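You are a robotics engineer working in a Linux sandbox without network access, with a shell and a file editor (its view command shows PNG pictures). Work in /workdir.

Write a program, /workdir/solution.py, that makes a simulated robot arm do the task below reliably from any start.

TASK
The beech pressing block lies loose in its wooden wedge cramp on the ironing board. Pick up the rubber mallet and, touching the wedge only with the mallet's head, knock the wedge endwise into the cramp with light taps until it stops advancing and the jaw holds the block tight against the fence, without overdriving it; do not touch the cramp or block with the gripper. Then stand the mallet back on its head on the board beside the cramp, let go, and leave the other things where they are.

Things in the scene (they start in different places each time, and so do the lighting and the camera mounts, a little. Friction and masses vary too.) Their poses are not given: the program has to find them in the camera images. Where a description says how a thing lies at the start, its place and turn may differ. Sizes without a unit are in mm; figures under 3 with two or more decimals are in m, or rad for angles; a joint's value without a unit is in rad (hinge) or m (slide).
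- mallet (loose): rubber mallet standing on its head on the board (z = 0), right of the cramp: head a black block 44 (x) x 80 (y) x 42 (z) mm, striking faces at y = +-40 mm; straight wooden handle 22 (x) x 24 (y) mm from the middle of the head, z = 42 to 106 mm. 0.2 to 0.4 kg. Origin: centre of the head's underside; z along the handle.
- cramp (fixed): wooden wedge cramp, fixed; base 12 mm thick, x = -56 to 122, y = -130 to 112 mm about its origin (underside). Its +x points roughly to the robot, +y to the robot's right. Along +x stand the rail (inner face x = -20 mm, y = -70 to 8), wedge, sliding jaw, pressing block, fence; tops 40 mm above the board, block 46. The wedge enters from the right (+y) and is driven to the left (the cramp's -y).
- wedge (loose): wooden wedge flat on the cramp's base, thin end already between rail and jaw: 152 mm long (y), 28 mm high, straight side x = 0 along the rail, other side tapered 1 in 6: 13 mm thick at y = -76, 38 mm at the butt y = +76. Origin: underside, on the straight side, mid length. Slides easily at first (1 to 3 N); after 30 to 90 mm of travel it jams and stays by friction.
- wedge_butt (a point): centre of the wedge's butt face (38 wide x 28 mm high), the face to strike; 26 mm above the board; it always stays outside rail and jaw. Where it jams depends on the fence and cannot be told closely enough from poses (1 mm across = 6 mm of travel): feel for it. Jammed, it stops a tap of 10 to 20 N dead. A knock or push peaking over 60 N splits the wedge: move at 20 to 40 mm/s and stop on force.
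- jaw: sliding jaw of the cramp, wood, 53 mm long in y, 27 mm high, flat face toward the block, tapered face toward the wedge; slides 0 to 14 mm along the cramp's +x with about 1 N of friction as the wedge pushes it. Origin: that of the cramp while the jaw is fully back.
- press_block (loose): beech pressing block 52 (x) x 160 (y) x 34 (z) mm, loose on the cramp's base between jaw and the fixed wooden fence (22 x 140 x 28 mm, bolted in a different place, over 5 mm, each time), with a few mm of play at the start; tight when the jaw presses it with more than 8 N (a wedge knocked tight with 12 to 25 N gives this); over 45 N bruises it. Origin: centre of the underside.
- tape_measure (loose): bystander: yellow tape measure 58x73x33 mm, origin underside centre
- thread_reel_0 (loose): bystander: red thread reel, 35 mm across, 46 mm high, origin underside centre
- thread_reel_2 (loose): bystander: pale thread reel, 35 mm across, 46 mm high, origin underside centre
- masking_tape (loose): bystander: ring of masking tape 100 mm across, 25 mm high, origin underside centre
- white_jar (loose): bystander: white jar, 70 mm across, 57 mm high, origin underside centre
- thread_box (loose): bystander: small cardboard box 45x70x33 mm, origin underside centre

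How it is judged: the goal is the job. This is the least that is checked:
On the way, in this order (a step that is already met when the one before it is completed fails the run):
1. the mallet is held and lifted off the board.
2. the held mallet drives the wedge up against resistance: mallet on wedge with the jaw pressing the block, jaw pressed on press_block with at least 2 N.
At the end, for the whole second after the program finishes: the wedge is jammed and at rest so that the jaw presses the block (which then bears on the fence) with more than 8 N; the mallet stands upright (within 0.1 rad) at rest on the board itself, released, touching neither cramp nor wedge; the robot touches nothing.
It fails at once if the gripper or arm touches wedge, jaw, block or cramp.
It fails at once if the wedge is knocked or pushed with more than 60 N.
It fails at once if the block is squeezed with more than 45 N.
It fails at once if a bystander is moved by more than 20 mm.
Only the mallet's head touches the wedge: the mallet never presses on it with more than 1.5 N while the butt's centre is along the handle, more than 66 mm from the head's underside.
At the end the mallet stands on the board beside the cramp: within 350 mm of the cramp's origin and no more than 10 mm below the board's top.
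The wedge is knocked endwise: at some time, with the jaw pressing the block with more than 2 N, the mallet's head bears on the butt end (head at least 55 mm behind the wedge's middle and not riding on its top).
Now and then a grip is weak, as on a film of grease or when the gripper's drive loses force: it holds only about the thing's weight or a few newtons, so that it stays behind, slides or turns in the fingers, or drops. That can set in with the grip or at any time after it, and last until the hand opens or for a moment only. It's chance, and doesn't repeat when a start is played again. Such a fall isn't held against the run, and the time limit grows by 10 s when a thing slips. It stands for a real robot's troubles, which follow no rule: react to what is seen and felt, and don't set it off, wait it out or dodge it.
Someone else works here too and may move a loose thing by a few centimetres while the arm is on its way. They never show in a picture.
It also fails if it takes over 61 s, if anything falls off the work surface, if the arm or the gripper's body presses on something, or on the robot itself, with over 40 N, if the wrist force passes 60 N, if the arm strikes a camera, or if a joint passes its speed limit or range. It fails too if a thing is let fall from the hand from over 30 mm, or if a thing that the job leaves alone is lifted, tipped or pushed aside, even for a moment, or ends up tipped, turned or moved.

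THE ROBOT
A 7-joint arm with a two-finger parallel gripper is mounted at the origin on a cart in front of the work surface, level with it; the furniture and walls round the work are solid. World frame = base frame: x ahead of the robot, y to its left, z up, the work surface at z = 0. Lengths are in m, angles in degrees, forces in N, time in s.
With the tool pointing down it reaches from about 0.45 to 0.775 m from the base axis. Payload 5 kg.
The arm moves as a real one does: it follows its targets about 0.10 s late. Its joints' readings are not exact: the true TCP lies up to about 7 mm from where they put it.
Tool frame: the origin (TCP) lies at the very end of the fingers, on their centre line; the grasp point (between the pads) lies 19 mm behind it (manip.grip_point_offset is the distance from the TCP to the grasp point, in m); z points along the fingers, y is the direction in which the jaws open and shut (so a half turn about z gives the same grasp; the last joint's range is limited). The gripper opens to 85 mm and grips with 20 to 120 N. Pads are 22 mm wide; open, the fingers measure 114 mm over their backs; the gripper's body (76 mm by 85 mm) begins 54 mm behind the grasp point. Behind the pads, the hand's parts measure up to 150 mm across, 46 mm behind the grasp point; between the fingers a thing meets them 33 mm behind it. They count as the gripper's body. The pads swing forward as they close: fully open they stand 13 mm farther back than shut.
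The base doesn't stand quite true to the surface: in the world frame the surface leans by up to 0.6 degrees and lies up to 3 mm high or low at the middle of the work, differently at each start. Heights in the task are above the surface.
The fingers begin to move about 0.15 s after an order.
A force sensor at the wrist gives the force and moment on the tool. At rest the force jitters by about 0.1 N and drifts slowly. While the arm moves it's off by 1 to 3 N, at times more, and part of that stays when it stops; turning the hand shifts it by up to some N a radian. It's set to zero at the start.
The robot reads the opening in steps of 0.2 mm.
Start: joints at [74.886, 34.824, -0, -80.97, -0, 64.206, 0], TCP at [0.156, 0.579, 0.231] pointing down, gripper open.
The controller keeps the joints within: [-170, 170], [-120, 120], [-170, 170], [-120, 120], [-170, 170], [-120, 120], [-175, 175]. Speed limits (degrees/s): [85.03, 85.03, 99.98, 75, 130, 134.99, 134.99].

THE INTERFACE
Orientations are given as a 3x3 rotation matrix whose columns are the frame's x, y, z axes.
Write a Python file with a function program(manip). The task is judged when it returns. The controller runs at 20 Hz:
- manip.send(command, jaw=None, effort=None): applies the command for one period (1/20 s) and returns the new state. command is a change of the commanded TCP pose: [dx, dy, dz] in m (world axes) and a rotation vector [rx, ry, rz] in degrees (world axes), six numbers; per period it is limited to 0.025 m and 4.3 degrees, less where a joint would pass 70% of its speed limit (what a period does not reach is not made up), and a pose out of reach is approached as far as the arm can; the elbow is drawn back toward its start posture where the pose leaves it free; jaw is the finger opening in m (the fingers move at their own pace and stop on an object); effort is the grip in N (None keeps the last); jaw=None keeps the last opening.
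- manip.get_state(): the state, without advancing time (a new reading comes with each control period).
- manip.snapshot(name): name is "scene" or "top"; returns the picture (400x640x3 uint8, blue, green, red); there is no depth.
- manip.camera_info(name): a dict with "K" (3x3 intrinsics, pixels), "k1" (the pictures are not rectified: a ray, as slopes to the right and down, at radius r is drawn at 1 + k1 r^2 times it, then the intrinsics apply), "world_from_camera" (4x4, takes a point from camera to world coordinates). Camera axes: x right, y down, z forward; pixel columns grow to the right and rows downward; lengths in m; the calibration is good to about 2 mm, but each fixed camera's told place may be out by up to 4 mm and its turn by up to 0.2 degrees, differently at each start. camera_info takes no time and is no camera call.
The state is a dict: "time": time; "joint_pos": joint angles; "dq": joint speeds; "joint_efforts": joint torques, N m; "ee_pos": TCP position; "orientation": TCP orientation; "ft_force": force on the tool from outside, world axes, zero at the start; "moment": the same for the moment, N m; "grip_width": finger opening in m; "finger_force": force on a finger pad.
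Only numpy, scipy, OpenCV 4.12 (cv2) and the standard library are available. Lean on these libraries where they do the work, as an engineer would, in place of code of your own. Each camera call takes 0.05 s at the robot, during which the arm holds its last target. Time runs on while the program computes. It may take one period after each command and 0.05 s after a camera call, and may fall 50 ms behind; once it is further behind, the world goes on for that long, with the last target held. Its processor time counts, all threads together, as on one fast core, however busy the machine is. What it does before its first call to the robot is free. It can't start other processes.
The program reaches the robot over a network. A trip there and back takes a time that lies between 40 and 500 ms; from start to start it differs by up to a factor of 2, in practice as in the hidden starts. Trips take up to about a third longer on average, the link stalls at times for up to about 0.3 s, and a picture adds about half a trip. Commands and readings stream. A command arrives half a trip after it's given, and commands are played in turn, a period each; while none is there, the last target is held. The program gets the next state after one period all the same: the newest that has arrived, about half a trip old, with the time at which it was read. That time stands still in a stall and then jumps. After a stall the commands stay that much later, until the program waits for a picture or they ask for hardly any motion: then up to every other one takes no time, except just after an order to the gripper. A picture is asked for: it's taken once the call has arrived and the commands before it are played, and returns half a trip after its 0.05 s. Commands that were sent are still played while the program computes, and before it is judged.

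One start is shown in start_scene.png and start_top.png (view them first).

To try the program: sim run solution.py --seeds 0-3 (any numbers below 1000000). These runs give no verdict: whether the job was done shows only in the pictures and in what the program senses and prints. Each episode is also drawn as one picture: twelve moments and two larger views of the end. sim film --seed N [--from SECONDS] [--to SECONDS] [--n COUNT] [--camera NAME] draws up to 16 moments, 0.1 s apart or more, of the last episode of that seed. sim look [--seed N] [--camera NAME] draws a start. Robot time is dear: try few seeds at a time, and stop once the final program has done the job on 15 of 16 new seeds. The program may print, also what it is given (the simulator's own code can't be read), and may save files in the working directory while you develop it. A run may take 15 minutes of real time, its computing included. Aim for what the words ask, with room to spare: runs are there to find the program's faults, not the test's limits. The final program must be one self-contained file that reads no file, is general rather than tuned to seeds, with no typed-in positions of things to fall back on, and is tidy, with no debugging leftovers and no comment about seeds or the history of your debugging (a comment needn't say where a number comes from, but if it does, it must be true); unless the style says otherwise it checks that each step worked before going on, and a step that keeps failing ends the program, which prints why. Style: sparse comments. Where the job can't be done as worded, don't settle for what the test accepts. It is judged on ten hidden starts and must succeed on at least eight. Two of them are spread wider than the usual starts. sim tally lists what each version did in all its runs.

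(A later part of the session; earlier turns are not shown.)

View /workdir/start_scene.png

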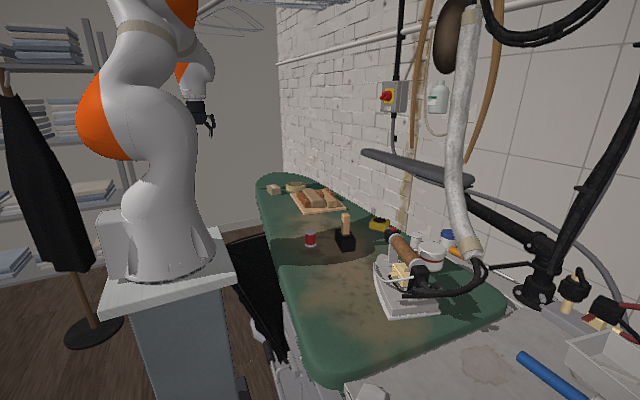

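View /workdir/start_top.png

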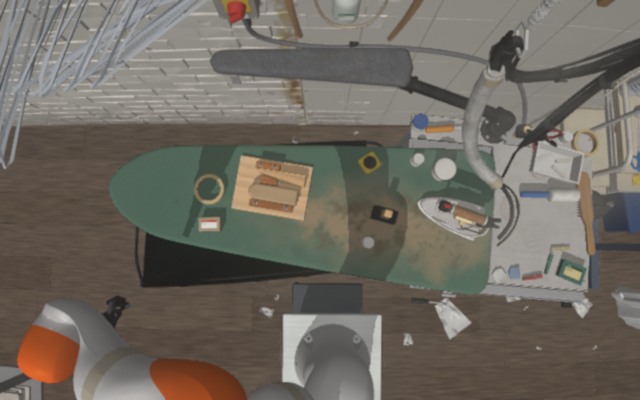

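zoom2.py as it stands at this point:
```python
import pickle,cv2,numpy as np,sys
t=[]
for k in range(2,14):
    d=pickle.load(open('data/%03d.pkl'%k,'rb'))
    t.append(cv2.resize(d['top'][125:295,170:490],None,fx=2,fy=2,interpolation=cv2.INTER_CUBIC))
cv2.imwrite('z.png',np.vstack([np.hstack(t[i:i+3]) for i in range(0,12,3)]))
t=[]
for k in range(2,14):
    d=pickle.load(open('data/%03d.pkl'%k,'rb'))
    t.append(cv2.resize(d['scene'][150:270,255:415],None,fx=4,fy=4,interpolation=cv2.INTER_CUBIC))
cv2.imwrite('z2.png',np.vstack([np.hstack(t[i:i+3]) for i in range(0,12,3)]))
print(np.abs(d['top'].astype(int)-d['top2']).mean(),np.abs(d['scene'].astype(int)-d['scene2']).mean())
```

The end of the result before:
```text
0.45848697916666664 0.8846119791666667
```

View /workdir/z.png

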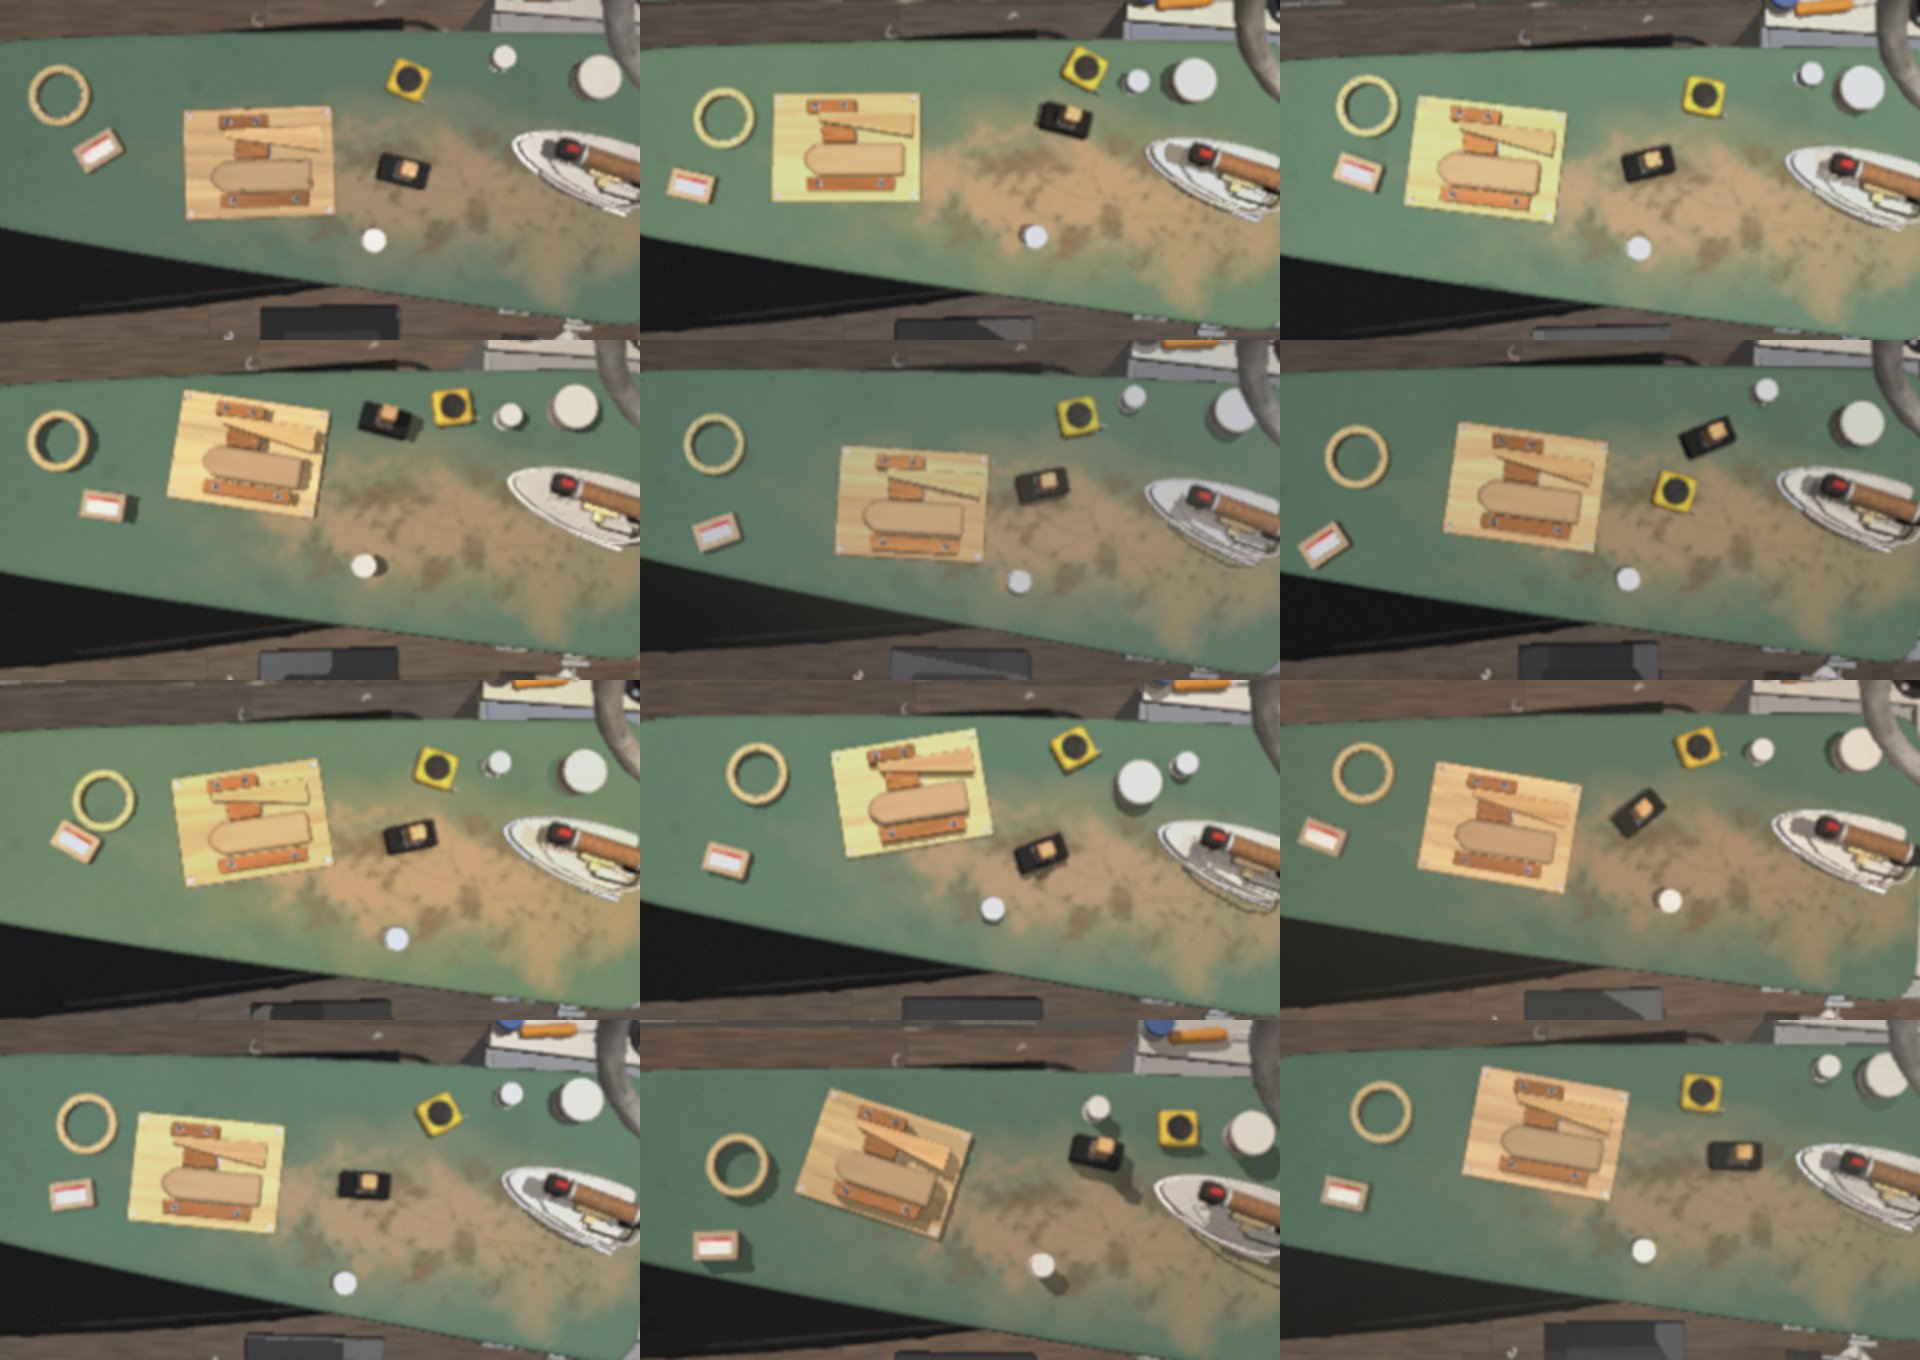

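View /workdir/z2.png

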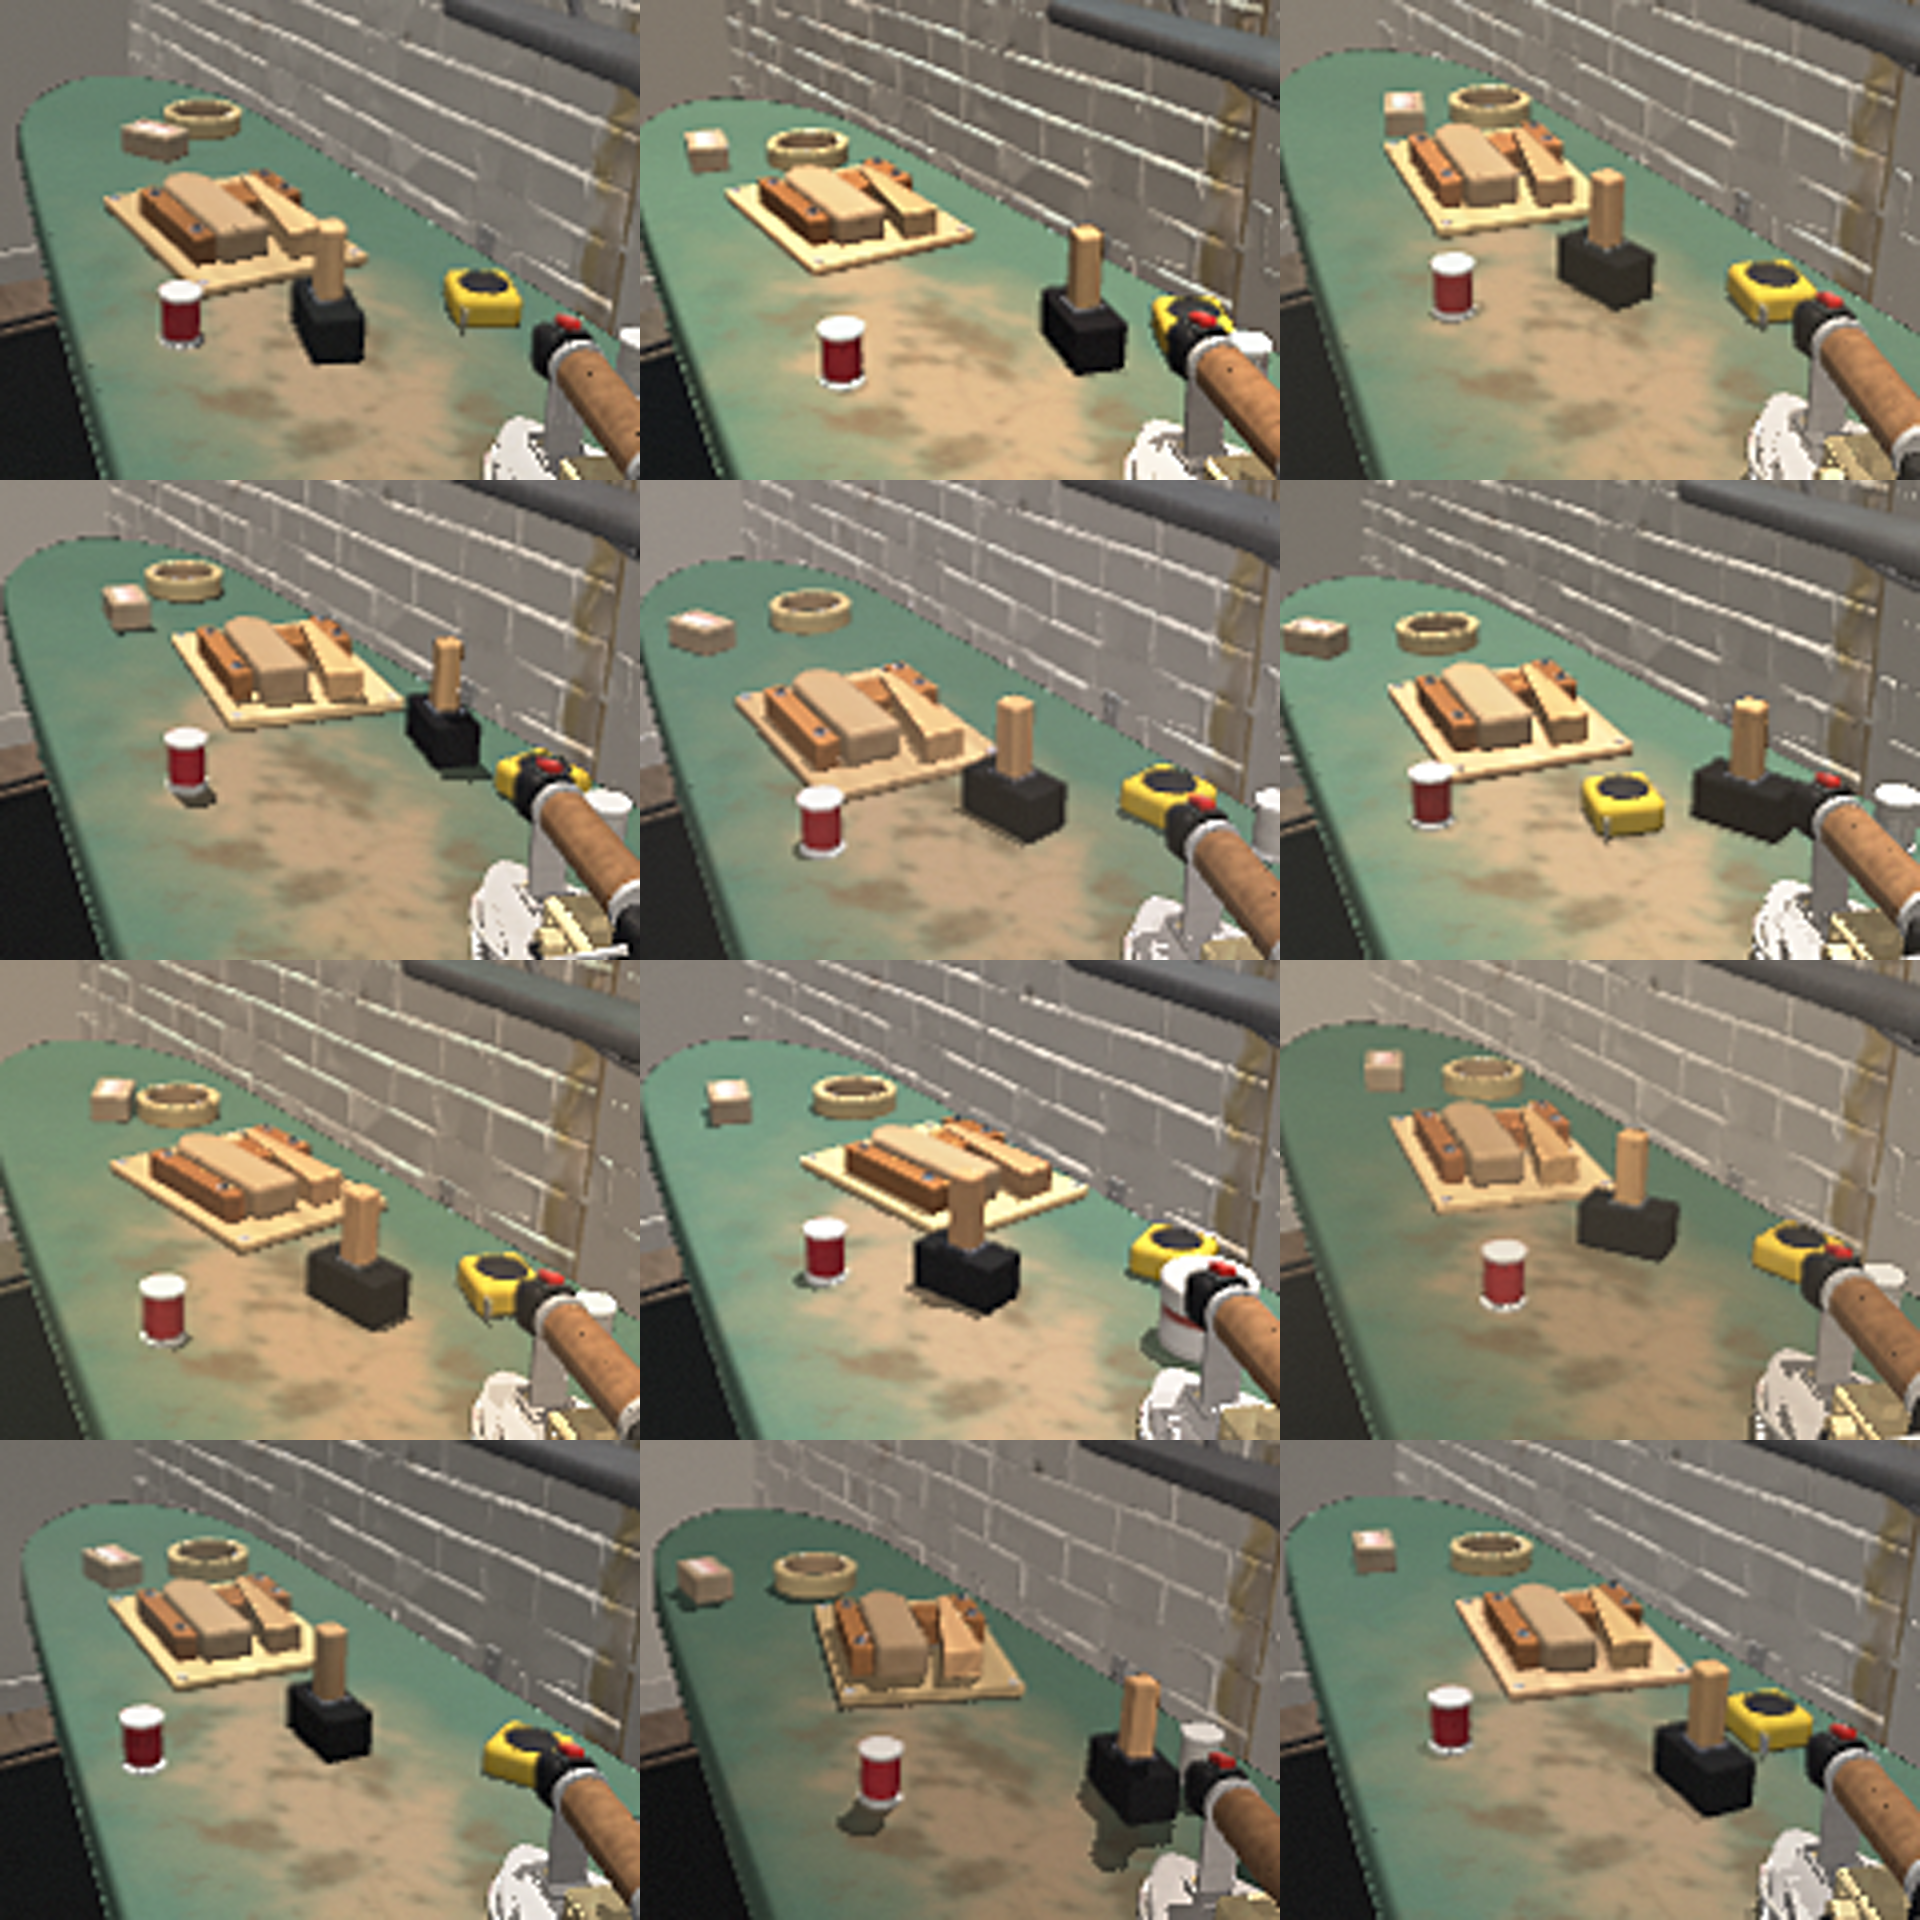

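```bash
cd /workdir; cat > vis.py <<'E'
import numpy as np, cv2
from scipy import ndimage, optimize
from scipy.spatial.transform import Rotation

BASE = (-0.056, 0.122, -0.130, 0.112)
BASE_TOP = 0.012

def rot_z(a):
    c, s = np.cos(a), np.sin(a)
    return np.array([[c, -s, 0], [s, c, 0], [0, 0, 1.0]])

class Camera:
    def __init__(self, info):
        self.K, self.k1 = np.array(info["K"]), info["k1"]
        T = np.array(info["world_from_camera"])
        self.R, self.pos = T[:3, :3], T[:3, 3]
        self.shift = np.zeros(2)
    def project(self, pts):
        c = (pts - self.pos) @ self.R
        s = c[..., :2] / c[..., 2:]
        s = s * (1 + self.k1 * (s ** 2).sum(-1, keepdims=True))
        return s * np.diag(self.K)[:2] + self.K[:2, 2] + self.shift
    def sample(self, img, pts, interp=cv2.INTER_LINEAR):
        uv = self.project(pts).astype(np.float32)
        return cv2.remap(img, uv[..., 0], uv[..., 1], interp, borderMode=cv2.BORDER_REPLICATE)

def grid(xs, ys, z):
    X, Y = np.meshgrid(xs, ys, indexing="ij")
    return np.dstack([X, Y, np.full_like(X, z)])

def rect_kernel(hx, hy, yaw, step, band):
    n = int(np.hypot(hx, hy) / step + band / step) + 1
    p = grid(*[np.arange(-n, n + 1) * step] * 2, 0.0) @ rot_z(yaw)
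    d = np.maximum(abs(p[..., 0]) - hx, abs(p[..., 1]) - hy)
    inner, outer = (d < 0) & (d > -band), (d > 0) & (d < band)
    return (inner / inner.sum() - outer / outer.sum()).astype(np.float32)

def find_cramp(cam, img):
    red = np.log(img[..., 2].astype(np.float32) + 10)
    step = 0.004
    pts = grid(np.arange(0.3, 0.9, step), np.arange(-0.4, 0.65, step), BASE_TOP)
    flat = cam.sample(red, pts)
    x0, x1, y0, y1 = BASE
    hx, hy = (x1 - x0) / 2, (y1 - y0) / 2
    best = (-1, None)
    for yaw in np.pi + np.radians(np.arange(-45, 46, 3)):
        r = cv2.filter2D(flat, -1, rect_kernel(hx, hy, yaw, step, 0.012))
        i = np.unravel_index(r.argmax(), r.shape)
        if r[i] > best[0]:
            best = (r[i], np.r_[pts[i][:2], yaw])
    t = np.linspace(-0.9, 0.9, 40)
    one = np.ones_like(t)
    edge = np.vstack([np.c_[s * hx * one, t * hy, 0 * t] for s in (-1, 1)] + [np.c_[t * hx, s * hy * one, 0 * t] for s in (-1, 1)])
    normal = np.repeat([[-1, 0, 0], [1, 0, 0], [0, -1, 0], [0, 1, 0]], len(t), 0)
    band = edge[:, None] + normal[:, None] * np.array([-0.004, -0.002, 0.002, 0.004])[:, None]
    def cost(q):
        v = cam.sample(red, band @ rot_z(q[2]).T + [q[0], q[1], BASE_TOP])
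        return -np.tanh((v @ [1, 1, -1, -1]) / 1.5).mean()
    q = optimize.minimize(cost, best[1], method="Nelder-Mead", options=dict(initial_simplex=best[1] + np.vstack([np.zeros(3), np.diag([0.003, 0.003, 0.02])]), xatol=1e-4, fatol=1e-4))
    R = rot_z(q.x[2])
    return np.r_[q.x[:2], 0] - R @ [x0 + hx, y0 + hy, 0], q.x[2], best[0], -q.fun
E
cat > t1.py <<'E'
from vis import *
import pickle,time
t=[]
for k in range(14):
    d=pickle.load(open('data/%03d.pkl'%k,'rb'))
    cam=Camera(d['top_info']); t0=time.time()
    o,yaw,s,s2=find_cramp(cam,d['top']); print(k,o.round(3),np.degrees(yaw-np.pi).round(1),s,s2,time.time()-t0)
    st=0.0006
    g=grid(np.arange(-.08,.13,st),np.arange(-.14,.24,st),0.04)@rot_z(yaw).T+o
    im=cam.sample(d['top'],g,cv2.INTER_CUBIC)
    P=lambda x,y:(int((y+.14)/st),int((x+.08)/st))
    for y in np.arange(-.1,.24,.02):
        for x in np.arange(-.06,.13,.02): cv2.circle(im,P(x,y),2 if abs(x)<1e-6 or abs(y)<1e-6 or abs(y-.1)<1e-6 else 1,(255,0,0),-1)
    t.append(im)
t.append(t[-1]*0)
cv2.imwrite('z.png',np.vstack([np.hstack(t[i:i+3]) for i in range(0,15,3)]))
E
python3 t1.py
```

View /workdir/z.png

```text
0 [0.517 0.111 0.   ] 14.3 0.4864369 0.5315811160566287 0.08801651000976562
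1 [0.524 0.113 0.   ] -11.8 0.49761453 0.5268057972385387 0.07935166358947754
2 [0.522 0.124 0.   ] 1.3 0.47110805 0.4996548604252604 0.07597684860229492
3 [0.559 0.205 0.   ] -1.0 0.4197916 0.47526208301883655 0.07783770561218262
4 [0.557 0.191 0.   ] -8.5 0.45191234 0.4892195788817603 0.07883071899414062
5 [0.605 0.132 0.   ] -10.4 0.52104306 0.5871028938262717 0.07628154754638672
6 [0.517 0.091 0.   ] -2.1 0.35811326 0.40348802583525706 0.07653069496154785
7 [0.542 0.113 0.   ] -8.8 0.4807961 0.5016094880826786 0.0715792179107666
8 [0.57  0.126 0.   ] 7.0 0.38810477 0.4359423189769959 0.0726017951965332
9 [0.613 0.124 0.   ] 10.1 0.45494053 0.5211706378745147 0.07371687889099121
10 [0.551 0.158 0.   ] -11.2 0.5324446 0.5421668063389775 0.0721139907836914
11 [0.542 0.199 0.   ] -4.0 0.51774937 0.5484777523269074 0.07344698905944824
12 [0.572 0.138 0.   ] -17.5 0.4599883 0.5681535263050056 0.07404303550720215
13 [0.593 0.109 0.   ] -11.4 0.51769406 0.5472717673902594 0.07155227661132812
```

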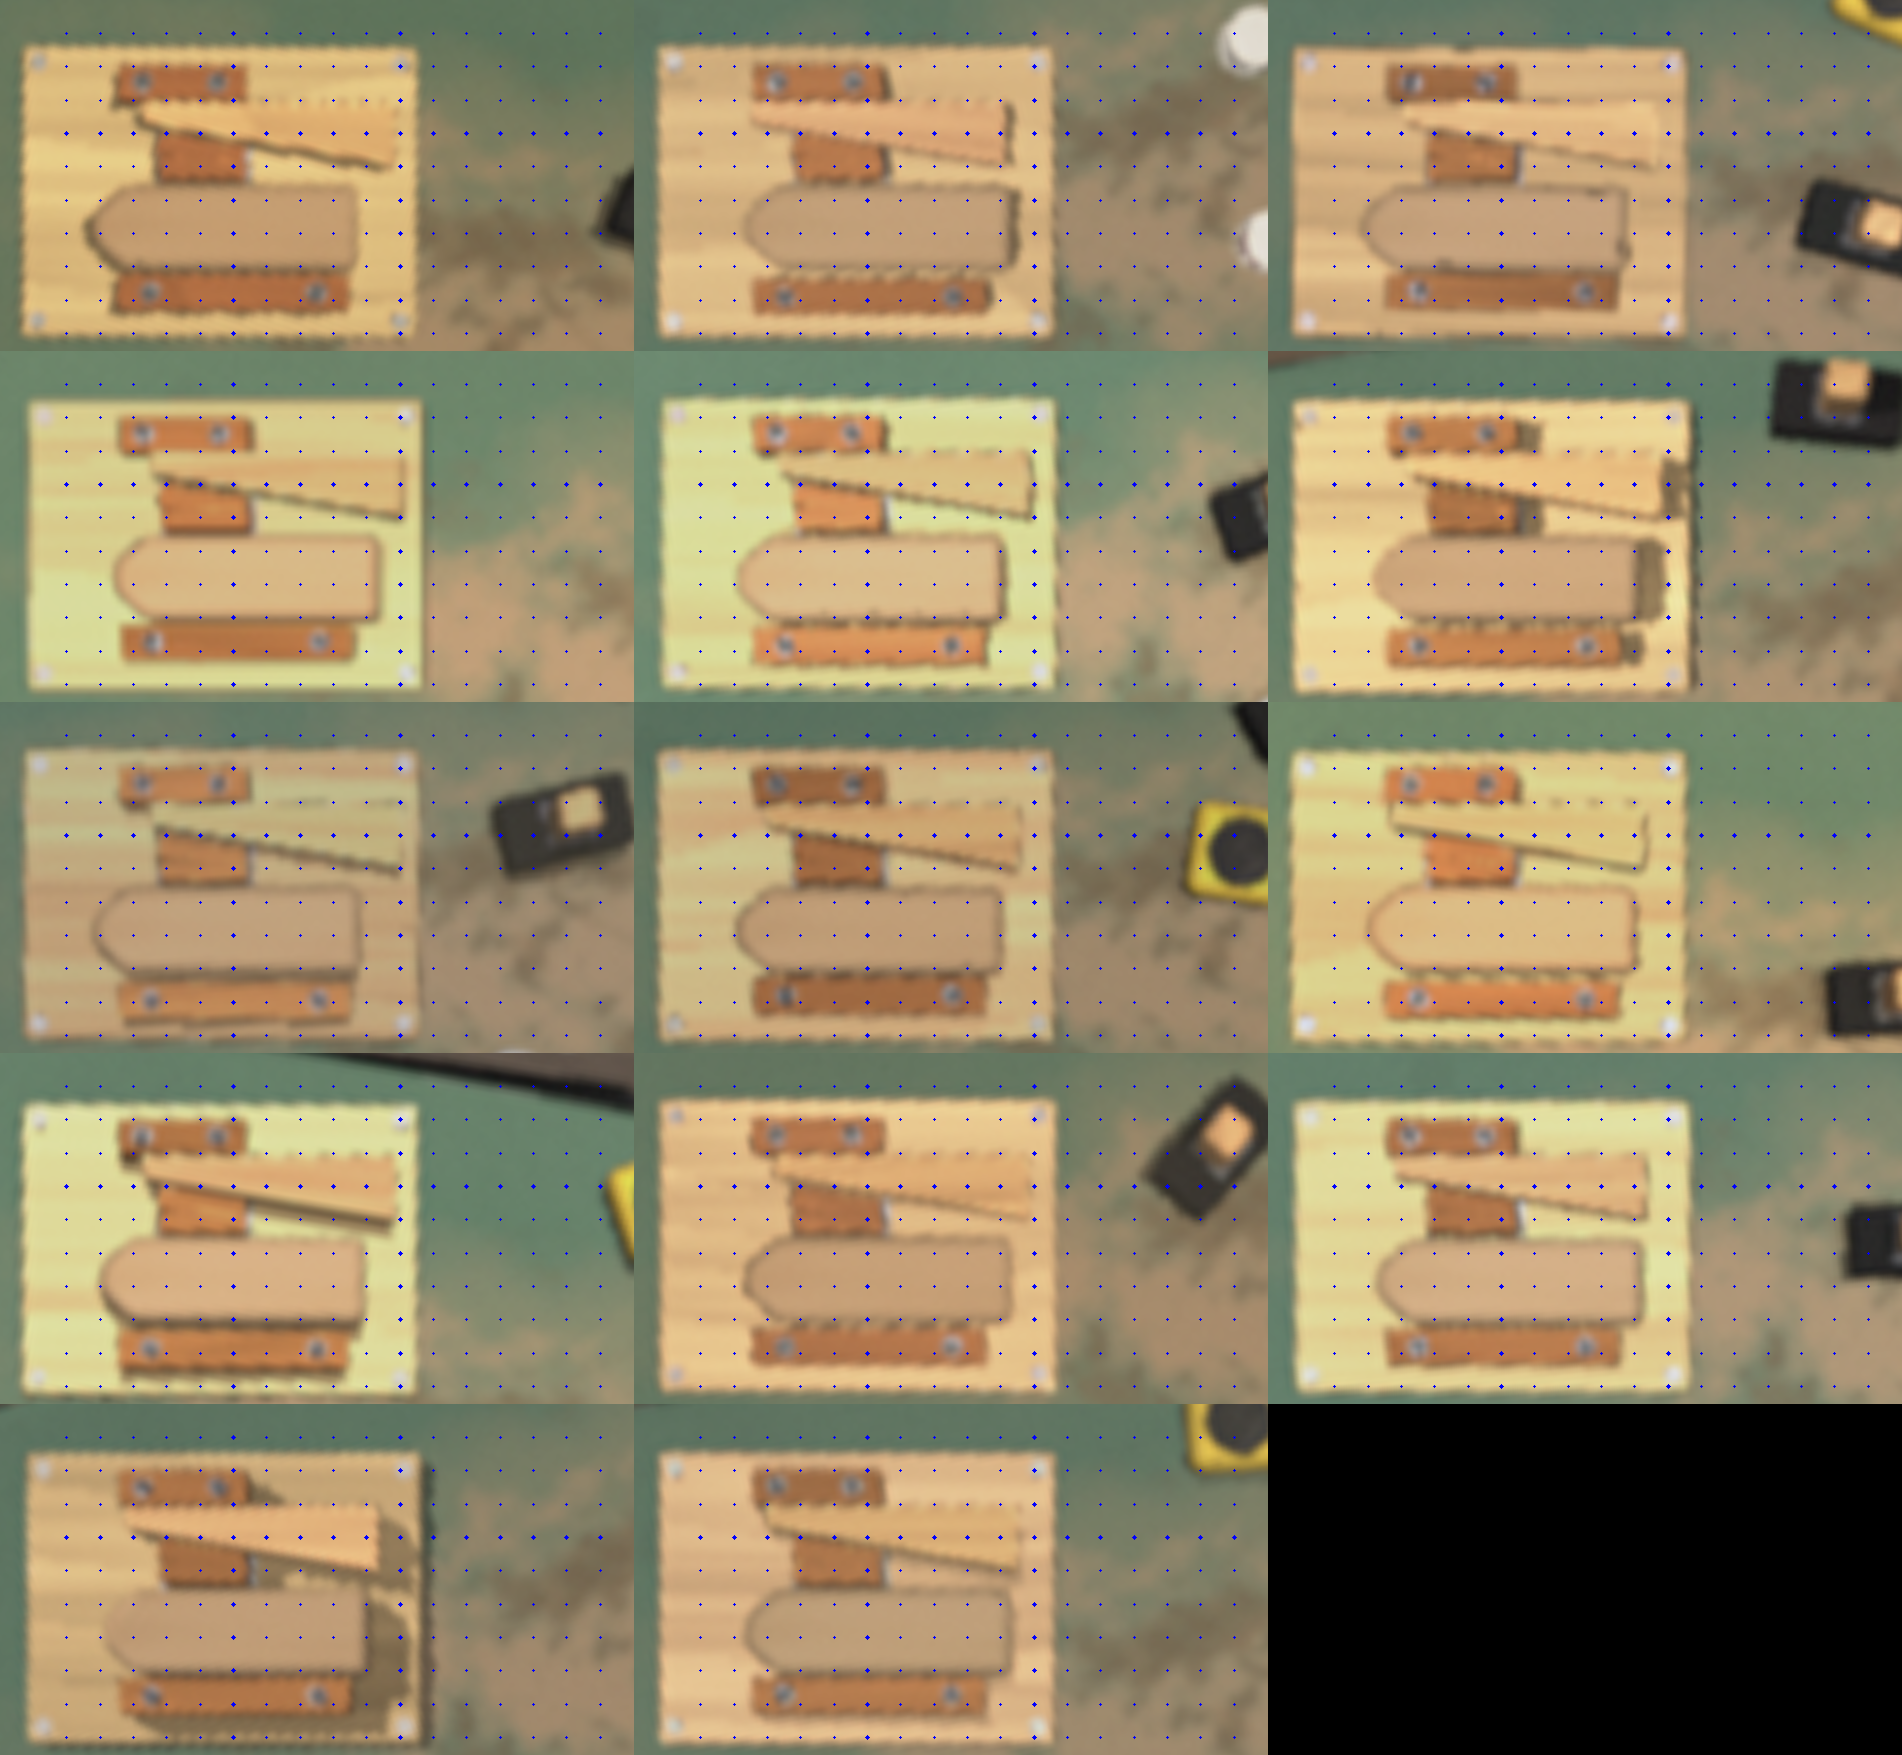

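```bash
cd /workdir; cat >> vis.py <<'E'

def box(hx, hy, z0, z1):
    return np.array([[x, y, z] for x in (-hx, hx) for y in (-hy, hy) for z in (z0, z1)])

HEAD, HANDLE = box(0.021, 0.039, 0.001, 0.041), box(0.0105, 0.0115, 0.045, 0.105)

def pixels(img, uv):
    uv = uv.astype(np.float32)
    return cv2.remap(img, uv[..., 0], uv[..., 1], cv2.INTER_LINEAR, borderMode=cv2.BORDER_REPLICATE)

def outline(uv, n=10):
    """Points along the convex outline of uv, their outward normals and their weights."""
    a = cv2.convexHull(uv.astype(np.float32))[:, 0].astype(float)
    e = np.roll(a, -1, 0) - a
    length = np.linalg.norm(e, axis=1)
    pts = a[:, None] + e[:, None] * ((np.arange(n) + 0.5) / n)[:, None]
    normal = e[:, ::-1] * [1, -1] / length[:, None]
    return pts.reshape(-1, 2), np.repeat(normal, n, 0), np.repeat(length / length.sum() / n, n)

class View:
    def __init__(self, cam, img):
        self.cam, self.img = cam, img
        f = img.astype(np.float32)
        self.value = f.max(2)
        self.warm = f[..., 2] - f[..., 0]
    def mallet_score(self, pos, R):
        across = np.array([-1.5, -0.6, 0.6, 1.5])[:, None]
        p, n, w = outline(self.cam.project(HEAD @ R.T + pos))
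        v = pixels(self.value, p[:, None] + n[:, None] * across)
        head = w @ (np.tanh((v @ [-1, -1, 1, 1]) / 120) * np.clip((110 - v[:, 0]) / 40, 0, 1))
        p, n, w = outline(self.cam.project(HANDLE @ R.T + pos), 6)
        v = pixels(self.warm, p[:, None] + n[:, None] * across)
        return head + 0.4 * w @ np.tanh((v @ [1, 1, -1, -1]) / 120)

def minimise(cost, start, steps):
    simplex = start + np.vstack([np.zeros(len(steps)), np.diag(steps)])
    r = optimize.minimize(cost, start, method="Nelder-Mead", options=dict(initial_simplex=simplex, xatol=3e-4, fatol=1e-3, maxfev=250))
    return r.x, r.fun

def find_mallet(top):
    step = 0.004
    pts = grid(np.arange(0.36, 0.82, step), np.arange(-0.45, 0.4, step), 0.03)
    dark = np.clip((95 - top.cam.sample(top.value, pts)) / 35, 0, 1)
    yaws = np.radians(np.arange(-90, 90, 10))
    r = np.array([cv2.filter2D(dark, -1, rect_kernel(0.023, 0.041, a, step, 0.014)) for a in yaws])
    peak = r.max(0)
    cand = np.argwhere((peak == ndimage.maximum_filter(peak, 9)) & (peak > 0.3))
    out = []
    for i, j in sorted(cand, key=lambda c: -peak[tuple(c)])[:4]:
        q, f = minimise(lambda q: -top.mallet_score(np.r_[q[:2], 0], rot_z(q[2])), np.r_[pts[i, j, :2], yaws[r[:, i, j].argmax()]], [0.003, 0.003, 0.08])
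        out.append((round(-f,2), round(float(peak[i,j]),2), q))
    return sorted(out,key=lambda o:-o[0])
E
cat > t2.py <<'E'
from vis import *
import pickle,time
t=[]
def draw(view,pos,R,S=8,h=24):
    c=view.cam.project(pos+[0,0,.05]).astype(int)
    im=cv2.resize(view.img[c[1]-h:c[1]+h,c[0]-h:c[0]+h],None,fx=S,fy=S,interpolation=cv2.INTER_CUBIC)
    for B in (HEAD,HANDLE):
        uv=(view.cam.project(B@R.T+pos)-c+h+.5)*S-.5
        cv2.polylines(im,[cv2.convexHull(uv.astype(np.int32))],True,(255,0,255),1)
    return im
if __name__=='__main__':
  for k in range(14):
    d=pickle.load(open('data/%03d.pkl'%k,'rb'))
    top=View(Camera(d['top_info']),d['top']); sc=View(Camera(d['scene_info']),d['scene']); t0=time.time()
    o=find_mallet(top); q=o[0][2]
    t1=time.time()-t0
    q2,f=minimise(lambda q: -sc.mallet_score(np.r_[q[:2], 0], rot_z(q[2])),q,[.005,.005,.1])
    def c(s):
        sc.cam.shift=s; return -sc.mallet_score(np.r_[q[:2], 0], rot_z(q[2]))
    s,f2=minimise(c,np.zeros(2),[1,1]); sc.cam.shift=s
    print(k,q.round(3),[x[:2] for x in o],round(t1,2),'scene',((q2-q)*[1000,1000,57.3]).round(1),round(f,2),s.round(1),round(f2,2))
    t.append(np.hstack([draw(top,np.r_[q[:2],0],rot_z(q[2]),6),draw(sc,np.r_[q[:2],0],rot_z(q[2]),6)]))
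  t.append(t[-1]*0)
  cv2.imwrite('z.png',np.vstack([np.hstack(t[i:i+3]) for i in range(0,15,3)]))
E
python3 t2.py; time sim look --seed 100 --camera top
```

View /workdir/z.png

```text
0 [ 0.533 -0.164 -0.148] [(np.float64(0.83), 0.68), (np.float64(0.29), 0.39), (np.float64(0.26), 0.36), (np.float64(0.24), 0.37)] 0.07 scene [ 3.3 -7.  -2.7] -1.05 [2.3 0.8] -1.04
1 [ 0.607 -0.179 -0.219] [(np.float64(0.86), 0.72), (np.float64(0.29), 0.36), (np.float64(0.24), 0.35), (np.float64(0.21), 0.34)] 0.07 scene [1.7 2.7 1. ] -0.79 [-0.2 -0.6] -0.79
2 [ 0.47  -0.1   -0.267] [(np.float64(0.98), 0.65), (np.float64(0.28), 0.38), (np.float64(0.25), 0.38), (np.float64(0.22), 0.32)] 0.07 scene [-4.3 -0.9 -0.1] -0.96 [-1.   0.9] -0.96
3 [ 0.561 -0.143 -0.273] [(np.float64(0.89), 0.71), (np.float64(0.32), 0.36), (np.float64(0.27), 0.38), (np.float64(0.24), 0.34)] 0.08 scene [-0.5 -3.9 -0.6] -1.08 [0.6 0.5] -1.09
4 [ 0.509 -0.054  0.193] [(np.float64(1.0), 0.68), (np.float64(0.3), 0.38), (np.float64(0.3), 0.36), (np.float64(0.23), 0.36)] 0.07 scene [3.2 5.4 2.7] -1.01 [-0.  -0.9] -1.01
5 [ 0.619 -0.077 -0.274] [(np.float64(0.87), 0.68), (np.float64(0.32), 0.33), (np.float64(0.29), 0.33), (np.float64(0.25), 0.35)] 0.07 scene [-7.3  0.2 -2.2] -0.98 [-1.8  0.4] -0.98
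6 [ 0.519 -0.109  0.205] [(np.float64(0.74), 0.66), (np.float64(0.24), 0.37), (np.float64(0.23), 0.34), (np.float64(0.21), 0.35)] 0.08 scene [2.2 6.6 5.8] -1.06 [-0.4 -1.3] -1.05
7 [ 0.584 -0.164  0.374] [(np.float64(0.91), 0.71), (np.float64(0.27), 0.43), (np.float64(0.27), 0.35), (np.float64(0.23), 0.36)] 0.07 scene [-6.4 -3.3  2. ] -0.97 [-0.9  0.7] -0.97
8 [ 0.504 -0.122  0.165] [(np.float64(1.01), 0.58), (np.float64(0.27), 0.32), (np.float64(0.27), 0.31), (np.float64(0.25), 0.33)] 0.06 scene [ 3.   0.6 -0.2] -1.02 [ 0.6 -0.4] -1.02
9 [ 0.481 -0.082  0.356] [(np.float64(0.95), 0.75), (np.float64(0.22), 0.32), (np.float64(0.15), 0.32), (np.float64(0.04), 0.34)] 0.06 scene [-4.3  5.1  0.9] -0.94 [-2.  -0.3] -0.94
10 [ 0.535 -0.053  0.636] [(np.float64(0.87), 0.65), (np.float64(0.28), 0.35), (np.float64(0.23), 0.35), (np.float64(0.19), 0.33)] 0.07 scene [ 5.9  7.2 -1.2] -1.04 [ 0.3 -1. ] -1.04
11 [ 0.494 -0.048 -0.054] [(np.float64(1.0), 0.74), (np.float64(0.29), 0.36), (np.float64(0.27), 0.34), (np.float64(0.23), 0.34)] 0.07 scene [-0.4 -2.5  1.5] -0.99 [0.3 0.3] -0.99
12 [ 0.561 -0.181 -0.219] [(np.float64(0.81), 0.58), (np.float64(0.28), 0.34), (np.float64(0.23), 0.33), (np.float64(0.16), 0.32)] 0.07 scene [-1.4 -3.1 -2.9] -0.86 [0.1 0.5] -0.85
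13 [ 0.518 -0.176 -0.034] [(np.float64(0.84), 0.68), (np.float64(0.27), 0.34), (np.float64(0.25), 0.38), (np.float64(0.21), 0.36)] 0.07 scene [-3.7  0.6 -2.3] -0.96 [-1.2  0.1] -0.95
picture: /workdir/pics/look_2.png

real	0m3.264s
user	0m0.031s
sys	0m0.006s
```

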